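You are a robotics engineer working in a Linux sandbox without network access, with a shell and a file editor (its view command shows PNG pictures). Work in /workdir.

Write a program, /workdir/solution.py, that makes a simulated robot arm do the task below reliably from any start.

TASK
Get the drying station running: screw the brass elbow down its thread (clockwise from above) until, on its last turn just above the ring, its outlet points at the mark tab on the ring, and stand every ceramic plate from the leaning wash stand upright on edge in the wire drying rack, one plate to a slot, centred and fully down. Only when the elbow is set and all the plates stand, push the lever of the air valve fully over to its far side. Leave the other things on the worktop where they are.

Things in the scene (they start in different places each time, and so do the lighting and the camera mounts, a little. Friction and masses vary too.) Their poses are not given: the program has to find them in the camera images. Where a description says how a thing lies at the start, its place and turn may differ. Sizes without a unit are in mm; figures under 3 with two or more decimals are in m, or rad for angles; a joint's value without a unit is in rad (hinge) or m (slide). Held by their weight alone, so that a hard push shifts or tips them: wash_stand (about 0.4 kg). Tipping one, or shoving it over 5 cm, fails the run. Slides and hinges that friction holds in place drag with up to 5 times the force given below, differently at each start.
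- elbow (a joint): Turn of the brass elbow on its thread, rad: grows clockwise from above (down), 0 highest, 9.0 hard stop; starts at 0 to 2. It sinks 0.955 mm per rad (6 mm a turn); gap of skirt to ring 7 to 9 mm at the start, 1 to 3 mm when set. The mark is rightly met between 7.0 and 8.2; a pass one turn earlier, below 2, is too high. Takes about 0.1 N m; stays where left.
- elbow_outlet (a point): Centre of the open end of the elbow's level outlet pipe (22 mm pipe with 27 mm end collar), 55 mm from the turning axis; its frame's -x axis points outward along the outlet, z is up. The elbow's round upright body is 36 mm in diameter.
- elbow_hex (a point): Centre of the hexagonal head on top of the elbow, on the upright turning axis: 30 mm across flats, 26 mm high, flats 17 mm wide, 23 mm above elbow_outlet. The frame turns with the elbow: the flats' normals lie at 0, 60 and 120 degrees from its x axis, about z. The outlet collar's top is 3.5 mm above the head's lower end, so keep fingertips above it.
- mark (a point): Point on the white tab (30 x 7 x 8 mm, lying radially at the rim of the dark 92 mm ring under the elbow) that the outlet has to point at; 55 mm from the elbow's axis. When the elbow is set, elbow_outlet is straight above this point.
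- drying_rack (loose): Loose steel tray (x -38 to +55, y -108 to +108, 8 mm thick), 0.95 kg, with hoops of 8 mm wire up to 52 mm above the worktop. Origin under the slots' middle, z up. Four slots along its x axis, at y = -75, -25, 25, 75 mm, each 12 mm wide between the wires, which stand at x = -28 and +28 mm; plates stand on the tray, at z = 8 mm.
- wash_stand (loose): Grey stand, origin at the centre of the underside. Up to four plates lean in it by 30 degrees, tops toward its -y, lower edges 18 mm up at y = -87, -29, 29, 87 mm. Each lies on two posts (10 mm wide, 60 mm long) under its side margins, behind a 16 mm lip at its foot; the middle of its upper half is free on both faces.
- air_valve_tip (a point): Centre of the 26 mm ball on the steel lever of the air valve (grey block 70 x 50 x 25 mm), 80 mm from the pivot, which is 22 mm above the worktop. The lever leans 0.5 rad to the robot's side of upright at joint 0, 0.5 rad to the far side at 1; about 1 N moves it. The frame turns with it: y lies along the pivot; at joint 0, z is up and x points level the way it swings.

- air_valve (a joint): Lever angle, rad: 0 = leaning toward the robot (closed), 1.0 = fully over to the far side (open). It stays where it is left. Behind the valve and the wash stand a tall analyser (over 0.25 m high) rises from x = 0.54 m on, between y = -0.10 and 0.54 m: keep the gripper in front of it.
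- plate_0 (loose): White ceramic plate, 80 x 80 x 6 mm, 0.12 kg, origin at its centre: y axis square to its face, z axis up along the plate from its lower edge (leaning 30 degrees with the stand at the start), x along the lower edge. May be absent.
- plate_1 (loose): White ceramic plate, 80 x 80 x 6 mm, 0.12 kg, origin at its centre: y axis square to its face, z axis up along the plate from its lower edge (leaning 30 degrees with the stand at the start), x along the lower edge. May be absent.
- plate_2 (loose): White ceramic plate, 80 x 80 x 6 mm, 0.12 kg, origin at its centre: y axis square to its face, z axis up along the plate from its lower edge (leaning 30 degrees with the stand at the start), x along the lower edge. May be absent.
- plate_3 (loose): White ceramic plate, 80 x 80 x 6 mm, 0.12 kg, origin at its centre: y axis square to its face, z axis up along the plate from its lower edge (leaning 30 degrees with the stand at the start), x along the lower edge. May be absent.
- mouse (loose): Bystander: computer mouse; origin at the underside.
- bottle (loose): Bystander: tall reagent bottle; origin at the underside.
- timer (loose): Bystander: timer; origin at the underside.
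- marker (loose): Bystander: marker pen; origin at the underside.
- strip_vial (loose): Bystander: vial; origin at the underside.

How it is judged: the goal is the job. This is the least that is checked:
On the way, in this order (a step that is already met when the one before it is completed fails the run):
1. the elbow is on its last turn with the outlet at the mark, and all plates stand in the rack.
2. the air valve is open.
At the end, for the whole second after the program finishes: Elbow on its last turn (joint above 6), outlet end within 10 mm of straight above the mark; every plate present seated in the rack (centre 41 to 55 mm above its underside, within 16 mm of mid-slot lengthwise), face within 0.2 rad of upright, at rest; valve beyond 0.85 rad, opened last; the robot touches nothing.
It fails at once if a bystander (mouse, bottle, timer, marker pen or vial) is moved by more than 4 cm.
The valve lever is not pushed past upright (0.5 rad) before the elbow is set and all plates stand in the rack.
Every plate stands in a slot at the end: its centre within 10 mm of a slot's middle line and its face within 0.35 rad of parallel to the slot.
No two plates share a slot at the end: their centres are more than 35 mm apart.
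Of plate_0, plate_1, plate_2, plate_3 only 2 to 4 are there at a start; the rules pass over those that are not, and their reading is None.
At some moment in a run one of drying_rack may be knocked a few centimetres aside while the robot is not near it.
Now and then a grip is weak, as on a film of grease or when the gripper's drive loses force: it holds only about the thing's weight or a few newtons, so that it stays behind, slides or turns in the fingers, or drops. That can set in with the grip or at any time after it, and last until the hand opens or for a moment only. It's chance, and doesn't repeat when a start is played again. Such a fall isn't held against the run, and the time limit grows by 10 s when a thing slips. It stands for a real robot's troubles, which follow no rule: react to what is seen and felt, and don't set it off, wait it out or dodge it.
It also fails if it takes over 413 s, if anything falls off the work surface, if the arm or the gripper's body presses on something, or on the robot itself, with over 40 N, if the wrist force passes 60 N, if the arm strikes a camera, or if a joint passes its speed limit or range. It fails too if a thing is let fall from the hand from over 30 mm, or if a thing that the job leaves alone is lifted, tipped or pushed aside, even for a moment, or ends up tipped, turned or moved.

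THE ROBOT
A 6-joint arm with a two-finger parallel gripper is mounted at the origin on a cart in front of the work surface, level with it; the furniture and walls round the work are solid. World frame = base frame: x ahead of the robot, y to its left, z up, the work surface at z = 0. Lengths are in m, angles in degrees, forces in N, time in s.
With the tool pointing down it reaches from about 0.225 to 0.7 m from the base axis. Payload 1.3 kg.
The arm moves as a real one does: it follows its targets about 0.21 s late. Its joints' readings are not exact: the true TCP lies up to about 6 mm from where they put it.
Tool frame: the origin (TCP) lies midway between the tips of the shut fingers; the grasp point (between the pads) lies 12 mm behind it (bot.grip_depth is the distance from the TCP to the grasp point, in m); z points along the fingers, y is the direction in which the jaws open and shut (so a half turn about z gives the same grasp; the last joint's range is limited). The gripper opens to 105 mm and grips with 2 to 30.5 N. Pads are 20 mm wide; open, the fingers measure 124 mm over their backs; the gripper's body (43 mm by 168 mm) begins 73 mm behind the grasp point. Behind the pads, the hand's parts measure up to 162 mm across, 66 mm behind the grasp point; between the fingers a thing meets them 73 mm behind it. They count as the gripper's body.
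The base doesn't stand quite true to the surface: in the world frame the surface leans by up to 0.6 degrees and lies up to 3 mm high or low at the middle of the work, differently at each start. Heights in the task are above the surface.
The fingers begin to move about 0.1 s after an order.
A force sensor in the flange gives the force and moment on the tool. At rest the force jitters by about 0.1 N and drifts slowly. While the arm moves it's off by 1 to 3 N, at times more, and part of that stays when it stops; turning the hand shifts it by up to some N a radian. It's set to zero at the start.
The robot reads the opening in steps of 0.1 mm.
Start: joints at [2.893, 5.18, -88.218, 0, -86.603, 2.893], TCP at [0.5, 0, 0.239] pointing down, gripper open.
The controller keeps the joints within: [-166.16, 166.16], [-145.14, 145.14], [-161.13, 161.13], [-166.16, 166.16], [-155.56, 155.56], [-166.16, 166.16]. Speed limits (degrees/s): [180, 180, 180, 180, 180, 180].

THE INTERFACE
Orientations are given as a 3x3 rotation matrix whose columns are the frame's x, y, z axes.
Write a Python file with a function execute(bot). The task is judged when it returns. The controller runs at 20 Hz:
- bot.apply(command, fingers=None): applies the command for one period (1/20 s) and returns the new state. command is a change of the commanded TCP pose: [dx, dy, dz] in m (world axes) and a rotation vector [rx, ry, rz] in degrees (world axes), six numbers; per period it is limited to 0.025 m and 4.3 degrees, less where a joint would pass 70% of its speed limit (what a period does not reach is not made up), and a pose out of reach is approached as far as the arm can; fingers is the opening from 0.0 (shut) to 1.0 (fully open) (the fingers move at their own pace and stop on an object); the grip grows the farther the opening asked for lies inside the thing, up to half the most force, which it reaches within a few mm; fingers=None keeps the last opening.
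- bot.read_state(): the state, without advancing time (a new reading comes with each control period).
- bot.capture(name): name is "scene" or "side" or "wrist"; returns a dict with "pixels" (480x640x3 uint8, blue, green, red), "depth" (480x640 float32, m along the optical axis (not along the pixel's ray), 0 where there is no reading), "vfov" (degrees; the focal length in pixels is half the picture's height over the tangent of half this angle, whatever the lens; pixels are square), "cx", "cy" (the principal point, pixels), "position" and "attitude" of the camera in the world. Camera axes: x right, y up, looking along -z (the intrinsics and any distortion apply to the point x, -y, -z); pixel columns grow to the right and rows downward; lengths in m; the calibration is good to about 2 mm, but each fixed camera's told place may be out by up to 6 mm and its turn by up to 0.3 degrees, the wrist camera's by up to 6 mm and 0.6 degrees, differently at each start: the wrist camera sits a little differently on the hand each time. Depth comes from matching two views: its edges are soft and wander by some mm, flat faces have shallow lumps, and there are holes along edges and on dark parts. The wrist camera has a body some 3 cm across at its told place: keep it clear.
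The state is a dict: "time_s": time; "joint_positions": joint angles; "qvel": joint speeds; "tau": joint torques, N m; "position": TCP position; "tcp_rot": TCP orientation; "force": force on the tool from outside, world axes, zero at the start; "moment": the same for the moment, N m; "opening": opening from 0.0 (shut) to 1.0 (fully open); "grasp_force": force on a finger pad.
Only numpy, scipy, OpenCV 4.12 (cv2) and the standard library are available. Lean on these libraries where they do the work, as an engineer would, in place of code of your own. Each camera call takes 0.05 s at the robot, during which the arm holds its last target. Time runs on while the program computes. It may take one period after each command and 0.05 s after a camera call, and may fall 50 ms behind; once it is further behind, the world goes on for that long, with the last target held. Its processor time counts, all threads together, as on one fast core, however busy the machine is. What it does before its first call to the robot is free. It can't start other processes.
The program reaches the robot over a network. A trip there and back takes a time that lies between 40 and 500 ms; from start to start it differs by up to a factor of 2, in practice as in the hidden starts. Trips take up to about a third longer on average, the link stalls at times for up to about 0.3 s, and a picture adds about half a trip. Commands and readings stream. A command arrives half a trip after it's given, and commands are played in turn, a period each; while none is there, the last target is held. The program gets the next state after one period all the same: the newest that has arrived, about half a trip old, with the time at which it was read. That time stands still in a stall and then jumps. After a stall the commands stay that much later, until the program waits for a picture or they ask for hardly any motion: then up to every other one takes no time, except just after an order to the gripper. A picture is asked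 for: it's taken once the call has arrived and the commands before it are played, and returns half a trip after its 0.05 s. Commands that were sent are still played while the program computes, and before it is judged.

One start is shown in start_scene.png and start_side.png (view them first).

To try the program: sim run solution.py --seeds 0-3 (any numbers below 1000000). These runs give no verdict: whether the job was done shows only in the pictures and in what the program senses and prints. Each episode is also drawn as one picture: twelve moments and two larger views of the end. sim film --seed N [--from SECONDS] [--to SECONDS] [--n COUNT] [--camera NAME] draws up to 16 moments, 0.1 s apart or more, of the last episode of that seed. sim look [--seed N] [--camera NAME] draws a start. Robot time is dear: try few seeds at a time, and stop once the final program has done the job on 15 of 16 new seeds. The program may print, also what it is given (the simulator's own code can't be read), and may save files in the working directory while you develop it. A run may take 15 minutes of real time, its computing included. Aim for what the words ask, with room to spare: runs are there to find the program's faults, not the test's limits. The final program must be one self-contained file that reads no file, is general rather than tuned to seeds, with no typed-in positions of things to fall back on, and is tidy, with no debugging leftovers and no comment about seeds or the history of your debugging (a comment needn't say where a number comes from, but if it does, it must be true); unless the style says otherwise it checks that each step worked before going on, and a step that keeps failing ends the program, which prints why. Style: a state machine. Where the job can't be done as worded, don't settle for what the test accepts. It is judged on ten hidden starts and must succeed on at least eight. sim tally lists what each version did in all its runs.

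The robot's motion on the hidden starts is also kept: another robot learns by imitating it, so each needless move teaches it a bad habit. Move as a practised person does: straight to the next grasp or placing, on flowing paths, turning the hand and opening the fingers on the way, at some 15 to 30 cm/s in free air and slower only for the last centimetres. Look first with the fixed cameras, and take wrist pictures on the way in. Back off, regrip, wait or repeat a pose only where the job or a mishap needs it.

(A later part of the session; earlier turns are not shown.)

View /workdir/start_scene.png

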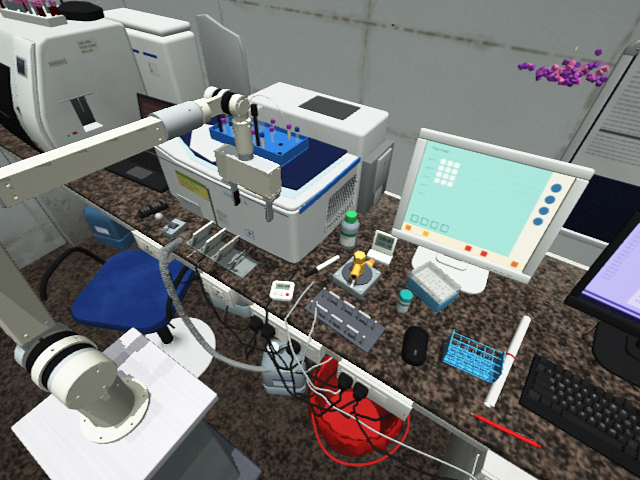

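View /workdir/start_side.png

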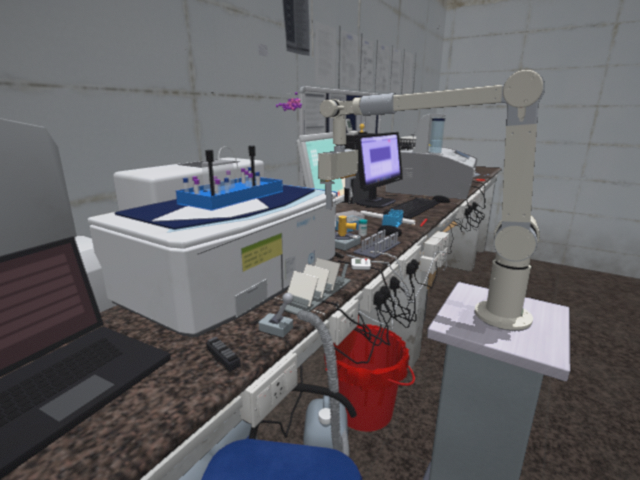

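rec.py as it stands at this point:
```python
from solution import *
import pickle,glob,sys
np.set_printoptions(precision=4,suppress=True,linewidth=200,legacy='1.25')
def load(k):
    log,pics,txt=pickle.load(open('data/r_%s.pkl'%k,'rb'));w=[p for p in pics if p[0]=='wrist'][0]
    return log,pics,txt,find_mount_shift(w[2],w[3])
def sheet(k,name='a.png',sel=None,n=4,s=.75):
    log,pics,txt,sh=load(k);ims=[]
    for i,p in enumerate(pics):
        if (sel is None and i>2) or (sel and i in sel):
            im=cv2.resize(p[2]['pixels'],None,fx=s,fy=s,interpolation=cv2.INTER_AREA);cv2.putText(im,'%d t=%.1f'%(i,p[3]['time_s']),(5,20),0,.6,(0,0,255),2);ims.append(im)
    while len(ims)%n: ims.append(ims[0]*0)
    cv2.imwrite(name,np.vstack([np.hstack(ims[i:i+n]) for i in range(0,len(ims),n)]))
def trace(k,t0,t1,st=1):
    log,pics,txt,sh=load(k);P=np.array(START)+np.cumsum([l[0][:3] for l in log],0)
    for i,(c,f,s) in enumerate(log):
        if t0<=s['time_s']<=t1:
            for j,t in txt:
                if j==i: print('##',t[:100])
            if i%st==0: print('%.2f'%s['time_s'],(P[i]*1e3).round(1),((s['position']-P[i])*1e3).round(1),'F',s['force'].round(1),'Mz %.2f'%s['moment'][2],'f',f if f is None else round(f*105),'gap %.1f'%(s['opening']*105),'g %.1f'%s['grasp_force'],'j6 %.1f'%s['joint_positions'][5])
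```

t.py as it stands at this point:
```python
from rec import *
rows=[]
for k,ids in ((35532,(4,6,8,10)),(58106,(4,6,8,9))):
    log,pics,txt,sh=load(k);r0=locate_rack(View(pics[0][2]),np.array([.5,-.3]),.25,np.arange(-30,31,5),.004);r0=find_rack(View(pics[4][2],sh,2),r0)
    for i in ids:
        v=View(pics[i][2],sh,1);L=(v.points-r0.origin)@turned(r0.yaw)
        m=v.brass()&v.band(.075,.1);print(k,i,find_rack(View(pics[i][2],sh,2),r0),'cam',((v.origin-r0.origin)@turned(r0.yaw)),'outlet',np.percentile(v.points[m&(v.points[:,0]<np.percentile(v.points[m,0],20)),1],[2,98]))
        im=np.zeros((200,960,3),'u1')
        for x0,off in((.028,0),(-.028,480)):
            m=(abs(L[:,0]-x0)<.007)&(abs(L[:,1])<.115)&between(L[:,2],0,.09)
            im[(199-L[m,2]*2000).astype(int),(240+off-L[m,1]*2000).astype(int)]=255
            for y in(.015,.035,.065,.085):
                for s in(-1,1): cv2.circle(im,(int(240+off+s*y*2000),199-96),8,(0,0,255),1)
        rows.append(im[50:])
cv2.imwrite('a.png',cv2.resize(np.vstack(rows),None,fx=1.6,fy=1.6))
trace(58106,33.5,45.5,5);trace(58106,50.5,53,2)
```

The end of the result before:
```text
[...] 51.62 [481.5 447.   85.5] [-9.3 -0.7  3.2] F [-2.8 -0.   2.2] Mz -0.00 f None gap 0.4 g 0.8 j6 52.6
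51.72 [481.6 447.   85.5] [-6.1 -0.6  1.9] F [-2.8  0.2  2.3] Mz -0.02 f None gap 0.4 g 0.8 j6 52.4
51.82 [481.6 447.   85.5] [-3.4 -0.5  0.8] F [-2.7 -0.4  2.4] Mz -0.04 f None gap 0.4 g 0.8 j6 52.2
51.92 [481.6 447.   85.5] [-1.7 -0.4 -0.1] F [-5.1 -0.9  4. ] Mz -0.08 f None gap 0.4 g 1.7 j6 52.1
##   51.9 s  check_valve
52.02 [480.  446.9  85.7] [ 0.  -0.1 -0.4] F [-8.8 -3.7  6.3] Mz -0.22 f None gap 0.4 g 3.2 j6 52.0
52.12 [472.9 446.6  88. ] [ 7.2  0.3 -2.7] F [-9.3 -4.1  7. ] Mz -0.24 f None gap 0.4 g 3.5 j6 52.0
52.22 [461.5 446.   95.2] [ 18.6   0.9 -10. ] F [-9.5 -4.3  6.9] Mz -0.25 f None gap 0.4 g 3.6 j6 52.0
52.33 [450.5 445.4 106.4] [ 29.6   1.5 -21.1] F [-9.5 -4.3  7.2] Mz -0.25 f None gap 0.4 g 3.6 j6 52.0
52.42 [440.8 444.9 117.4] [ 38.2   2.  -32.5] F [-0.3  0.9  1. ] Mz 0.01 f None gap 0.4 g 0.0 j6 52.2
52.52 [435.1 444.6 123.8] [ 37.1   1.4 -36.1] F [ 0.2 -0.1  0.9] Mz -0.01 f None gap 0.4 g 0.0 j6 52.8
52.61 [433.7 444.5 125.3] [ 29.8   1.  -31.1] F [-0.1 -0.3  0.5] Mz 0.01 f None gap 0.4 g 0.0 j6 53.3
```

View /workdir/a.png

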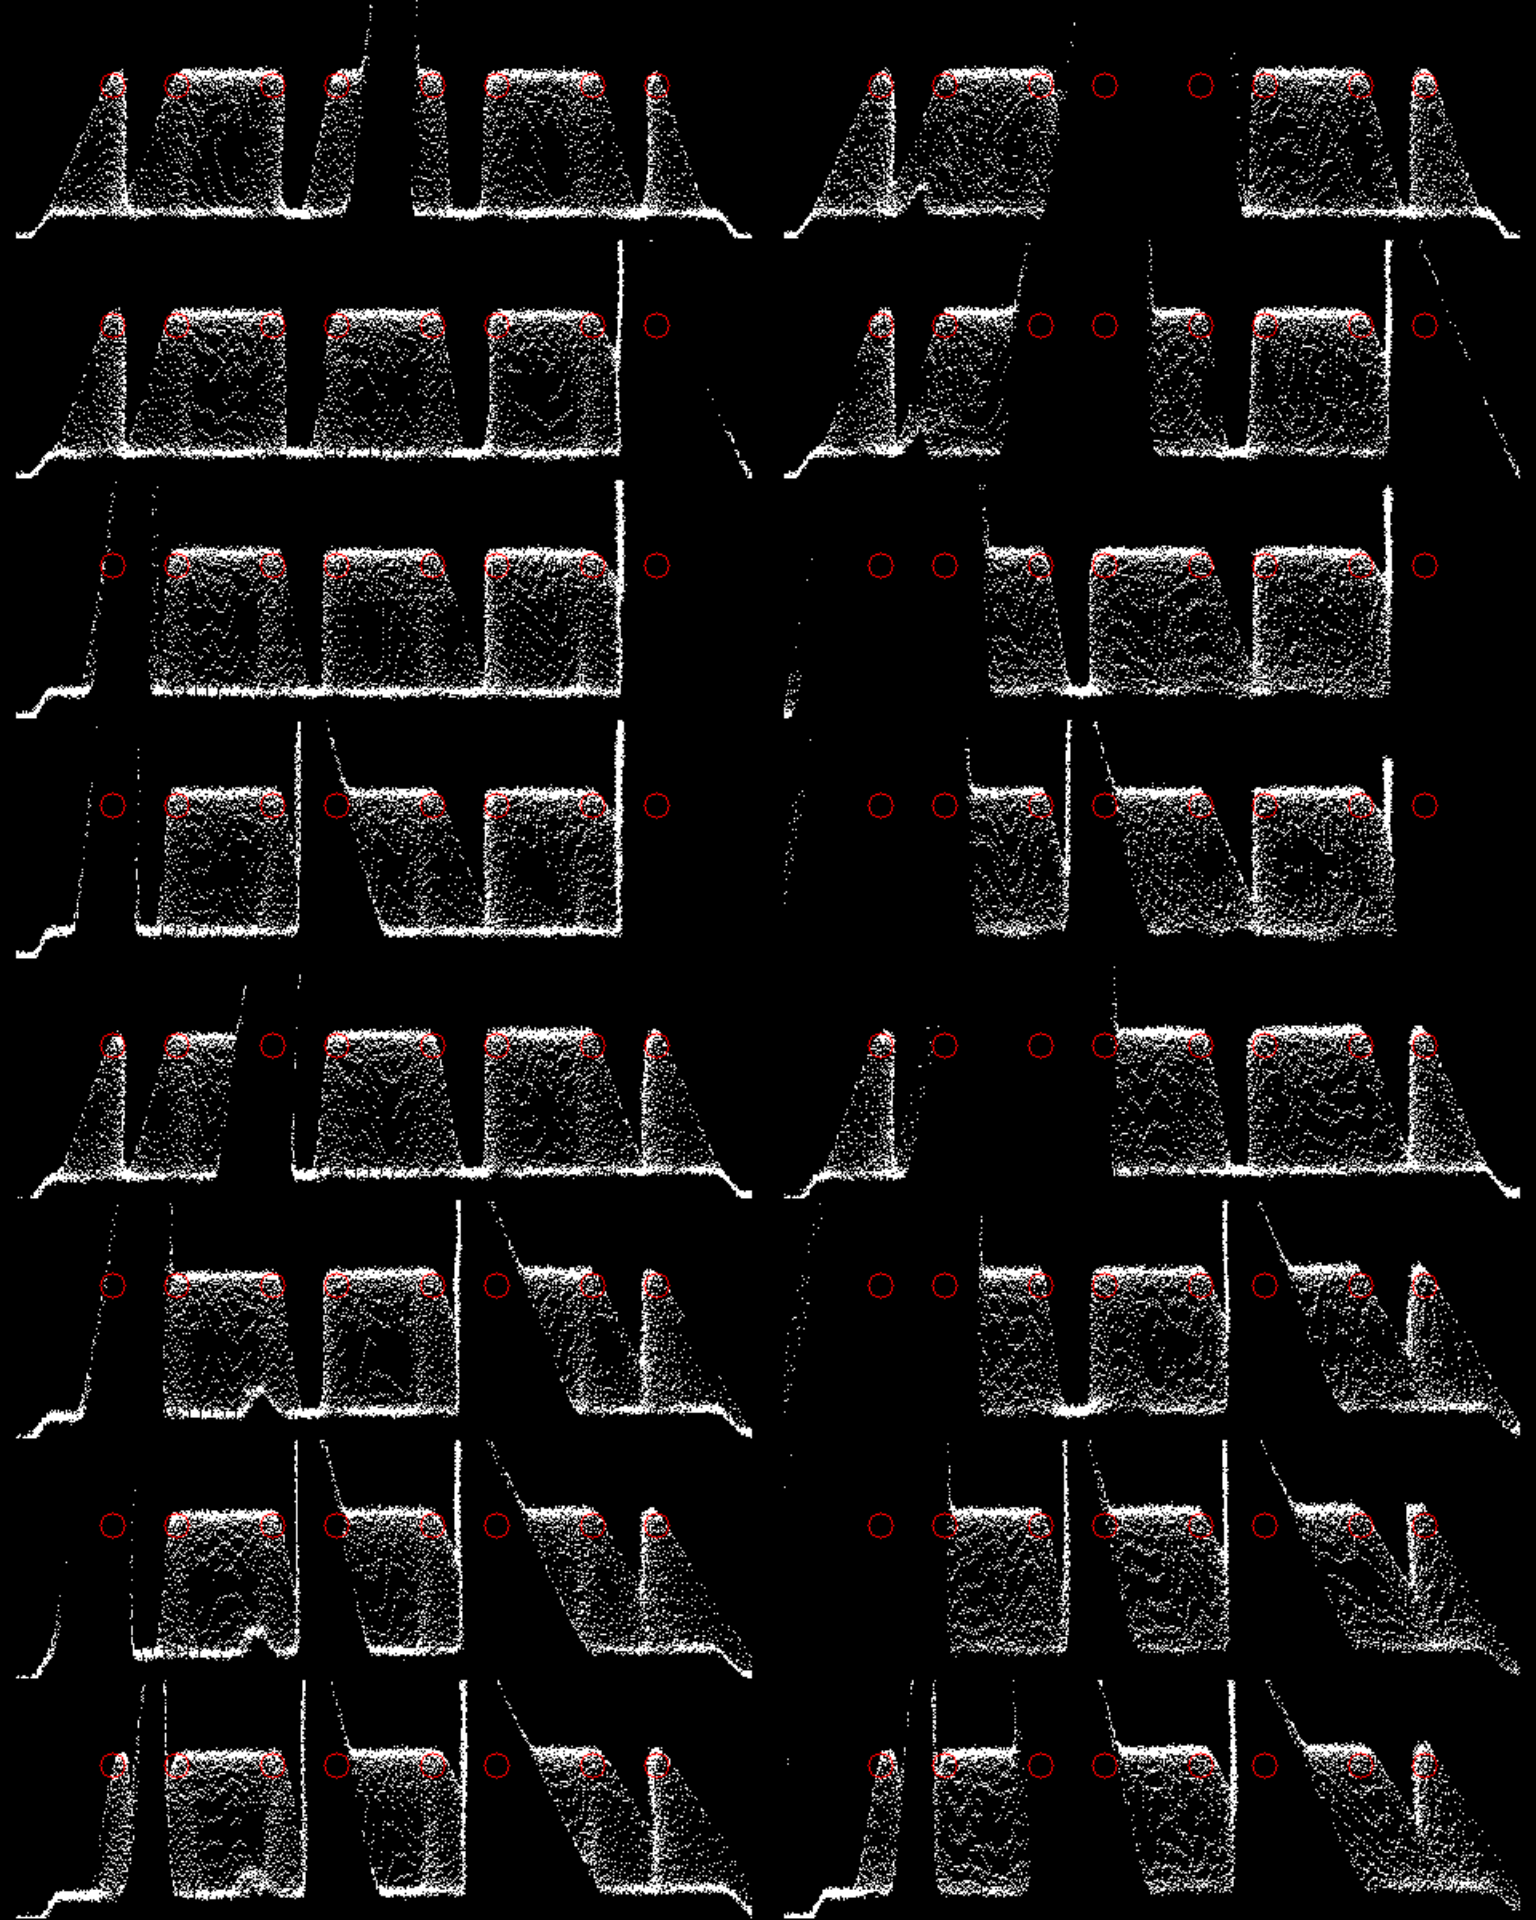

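```bash
cd /workdir; cat > t.py <<'E'
from rec import *
log,pics,txt,sh=load(58106);p=pickle.load(open('data/p1_58106.pkl','rb'))[1]
rows=[]
def prof(v,c,yaw=0):
    L=(v.points-c)@turned(yaw);L[:,2]=v.height;im=np.zeros((230,1600,3),'u1')
    for x0,col in((0,(255,255,255)),(.035,(0,255,0))):
        m=(abs(L[:,0]-x0)<(.012 if x0==0 else .002))&(abs(L[:,1])<.19)&between(L[:,2],-.003,.105)
        im[(220-L[m,2]*2000).astype(int),(800-L[m,1]*4000//2*1).astype(int)]=col
    return im[:,400:1200]
c=np.array([.455,.29,0])
for v in (View(p['stand3'],sh),View(p['valve'],sh),View(pics[13][2],sh),View(pics[3][2],sh),View(pics[5][2],sh),View(pics[7][2],sh)): rows.append(prof(v,c))
cv2.imwrite('a.png',cv2.resize(np.vstack(rows),None,fx=1.5,fy=1.2))
for k,ids in ((35532,(4,8,10)),(58106,(4,6,8))):
  log,pics,txt,sh=load(k);M=pics[2][3]['tcp_rot'].T@pics[2][2]['attitude'];t=pics[2][3]['tcp_rot'].T@(pics[2][2]['position']-pics[2][3]['position'])
  for i in ids:
    c=pics[i][2];v=View(c,sh);R=c['attitude']@M.T;o=c['position']-R@t
    L=(v.points-o)@R@hand_rotation((0,0,28)).T;m=(abs(L[:,1])<.006)&between(L[:,0],.005,.06)&between(L[:,2],.02,.05)
    q=L[m];f=np.polyfit(q[q[:,0]<.028,0],q[q[:,0]<.028,2],1);print(k,i,'x',np.percentile(q[:,0],99.5).round(4),'y',np.percentile(q[:,1],[2,98]),'z',np.median(q[:,2]).round(4),f)
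trace(58106,3.7,5,2);trace(58106,13.3,14.6,2);trace(58106,23.2,24.5,2)
E
python3 t.py; python3 -c "
import cv2,glob,numpy as np
fs=sorted(glob.glob('pics/look_*.png'),key=lambda f:int(f.split('_')[1][:-4]));print(len(fs),cv2.imread(fs[0]).shape)
ims=[cv2.imread(f)[190:370,150:470] for f in fs][:36]
cv2.imwrite('b.png',np.vstack([np.hstack(ims[i:i+6]) for i in range(0,36,6)]))"
```

View /workdir/a.png

View /workdir/b.png

```text
35532 4 x 0.0328 y [-0.0027  0.0026] z 0.0309 [-0.0093  0.0305]
35532 8 x 0.0317 y [-0.0029  0.0028] z 0.0311 [-0.0273  0.0309]
35532 10 x 0.0329 y [-0.0027  0.0025] z 0.0316 [-0.0047  0.031 ]
58106 4 x 0.0329 y [-0.0032  0.0027] z 0.0306 [-0.0171  0.0301]
58106 6 x 0.0328 y [-0.0032  0.0029] z 0.031 [-0.0209  0.0304]
58106 8 x 0.0319 y [-0.0032  0.0027] z 0.031 [-0.0044  0.0302]
3.74 [463.7 139.   61.9] [-1.  -1.2  1.4] F [-2.  -1.4 -2. ] Mz -0.02 f 0 gap 28.0 g 0.0 j6 -20.6
3.84 [463.7 139.   61.9] [-0.4 -0.5  0.3] F [-2.5 -1.2 -2.1] Mz -0.04 f 0 gap 27.7 g 0.0 j6 -20.7
3.93 [463.7 139.   61.9] [-0.1 -0.2 -0. ] F [-2.6 -1.2 -1.6] Mz -0.03 f 0 gap 13.9 g 0.0 j6 -20.8
4.04 [463.7 139.   61.9] [0.8 0.3 0.8] F [-3.  -2.1 -0.8] Mz -0.04 f 0 gap 5.9 g 15.2 j6 -20.8
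##    4.0 s  carry_plate
4.14 [463.7 138.5  62.8] [ 0.8  0.8 -0.1] F [-3.4 -2.   0.3] Mz 0.02 f None gap 5.9 g 15.2 j6 -20.9
4.23 [463.7 136.1  67.5] [ 0.9  3.2 -4.8] F [-3.7 -2.2  1.1] Mz 0.05 f None gap 5.9 g 15.2 j6 -20.9
4.33 [463.7 130.8  77.5] [  0.9   8.4 -14.8] F [-3.8 -1.5  1.3] Mz 0.10 f None gap 5.9 g 15.2 j6 -20.9
4.44 [463.7 121.8  93.9] [  0.9  17.3 -31.3] F [-2.5  0.9  0.9] Mz 0.20 f None gap 5.9 g 15.2 j6 -20.9
4.54 [463.6 109.7 115.2] [ -0.3  28.9 -52.5] F [-1.1  1.  -1.1] Mz -0.01 f None gap 5.9 g 15.2 j6 -20.5
4.64 [463.4  94.3 133.5] [ -2.2  41.2 -67.2] F [-1.4  0.5 -2.5] Mz 0.11 f None gap 5.9 g 15.2 j6 -19.8
4.74 [462.6  73.1 142.4] [ -2.1  56.  -65.7] F [-1.4 -0.7 -3.5] Mz 0.01 f None gap 5.9 g 15.2 j6 -18.8
4.83 [461.5  47.8 144.5] [ -0.4  72.9 -53.2] F [-2.1 -1.1 -3. ] Mz -0.02 f None gap 5.9 g 15.2 j6 -17.8
4.94 [460.4  21.9 145.5] [  1.7  86.2 -34.4] F [-1.5  1.6 -1.8] Mz 0.18 f None gap 5.9 g 15.3 j6 -16.8
13.31 [463.5 193.1  61.7] [-1.1 -1.3  1.1] F [-1.8 -1.4 -1.4] Mz -0.02 f 0 gap 28.0 g 0.0 j6 -9.9
13.40 [463.5 193.1  61.7] [-0.5 -0.6  0.2] F [-2.  -2.1 -1. ] Mz -0.04 f 0 gap 28.0 g 0.0 j6 -10.0
13.50 [463.5 193.1  61.7] [-0.2 -0.3 -0.1] F [-2.1 -1.6 -0.9] Mz -0.03 f 0 gap 13.9 g 0.0 j6 -10.1
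##   13.6 s  carry_plate
13.60 [463.5 193.   61.9] [0.9 0.5 0.9] F [-2.9 -3.6  0.3] Mz -0.08 f None gap 5.9 g 15.2 j6 -10.1
13.71 [463.5 191.7  64.4] [ 0.9  1.8 -1.6] F [-3.5 -3.8  1. ] Mz -0.07 f None gap 5.9 g 15.2 j6 -10.2
13.80 [463.5 188.   71.6] [ 1.   5.5 -8.8] F [-3.2 -3.7  1.3] Mz -0.07 f None gap 5.9 g 15.2 j6 -10.2
13.91 [463.5 180.9  84.7] [  1.   12.5 -22. ] F [-2.5 -2.9  0.8] Mz -0.06 f None gap 5.9 g 15.2 j6 -10.2
14.01 [463.4 170.2 104.1] [  0.8  23.2 -41.5] F [0.2 0.7 1. ] Mz -0.02 f None gap 5.9 g 15.2 j6 -10.1
14.11 [463.3 156.7 125.2] [ -1.3  34.8 -61.4] F [-2.1 -0.4 -3.5] Mz 0.08 f None gap 5.9 g 15.2 j6 -9.5
14.21 [462.6 138.6 139. ] [ -1.2  48.1 -67.4] F [-1.7  0.3 -2.9] Mz 0.10 f None gap 5.9 g 15.2 j6 -8.7
14.31 [461.3 114.9 143.7] [ -1.   64.1 -59.8] F [-2.1  0.1 -3.4] Mz 0.11 f None gap 5.9 g 15.2 j6 -7.6
14.41 [459.7  89.  145. ] [  1.   79.5 -43.9] F [-2.   1.5 -2.6] Mz 0.14 f None gap 5.9 g 15.3 j6 -6.7
14.49 [458.   63.1 146.1] [  3.3  94.1 -30.3] F [-2.3  1.  -2.6] Mz 0.06 f None gap 5.9 g 15.2 j6 -6.4
23.27 [464.7 304.3  62.7] [-0.7 -1.   1. ] F [-1.7 -1.7 -1.5] Mz -0.03 f 0 gap 28.0 g 0.0 j6 17.9
23.37 [464.7 304.3  62.7] [-0.3 -0.4  0.2] F [-2.1 -2.2 -1.2] Mz -0.05 f 0 gap 27.7 g 0.0 j6 17.8
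23.47 [464.7 304.3  62.7] [-0.  -0.2 -0.1] F [-2.  -1.9 -1.1] Mz -0.04 f 0 gap 12.2 g 0.0 j6 17.8
##   23.5 s  carry_plate
23.57 [464.7 304.2  62.9] [0.7 0.6 0.7] F [-2.9 -3.4 -0.1] Mz -0.14 f None gap 5.9 g 15.2 j6 17.8
23.66 [464.7 302.9  65.3] [ 0.7  1.9 -1.8] F [-3.  -4.1  0.8] Mz -0.11 f None gap 5.9 g 15.2 j6 17.8
23.76 [464.7 299.2  72.5] [ 0.7  5.6 -8.9] F [-3.1 -3.5  1.4] Mz -0.11 f None gap 5.9 g 15.2 j6 17.8
23.87 [464.8 292.1  85.7] [  0.7  12.7 -22.1] F [-3.2 -3.5  1.6] Mz -0.10 f None gap 5.9 g 15.2 j6 17.8
23.97 [464.9 281.4 105.1] [  0.4  23.4 -41.6] F [-0.1 -0.1  0.9] Mz -0.15 f None gap 5.9 g 15.2 j6 17.8
24.07 [464.8 267.9 126.1] [ -1.4  34.8 -61.3] F [-2.3 -0.3 -3.6] Mz 0.09 f None gap 5.9 g 15.2 j6 17.9
24.17 [464.3 249.8 139.9] [ -0.9  48.  -66.7] F [-2.5 -0.7 -2.7] Mz -0.00 f None gap 5.9 g 15.2 j6 18.1
24.27 [463.2 226.  144.3] [  0.6  64.  -57.1] F [-1.7 -1.4 -3.2] Mz -0.02 f None gap 5.9 g 15.2 j6 18.2
24.35 [461.9 200.2 145.3] [  2.4  81.4 -43.4] F [-2.1 -2.5 -3.2] Mz -0.03 f None gap 5.9 g 15.2 j6 18.2
24.47 [460.6 174.2 146.2] [  4.4  91.3 -23.9] F [-1.7 -1.5 -3.1] Mz -0.01 f None gap 5.9 g 15.2 j6 17.6
36 (480, 640, 3)
```

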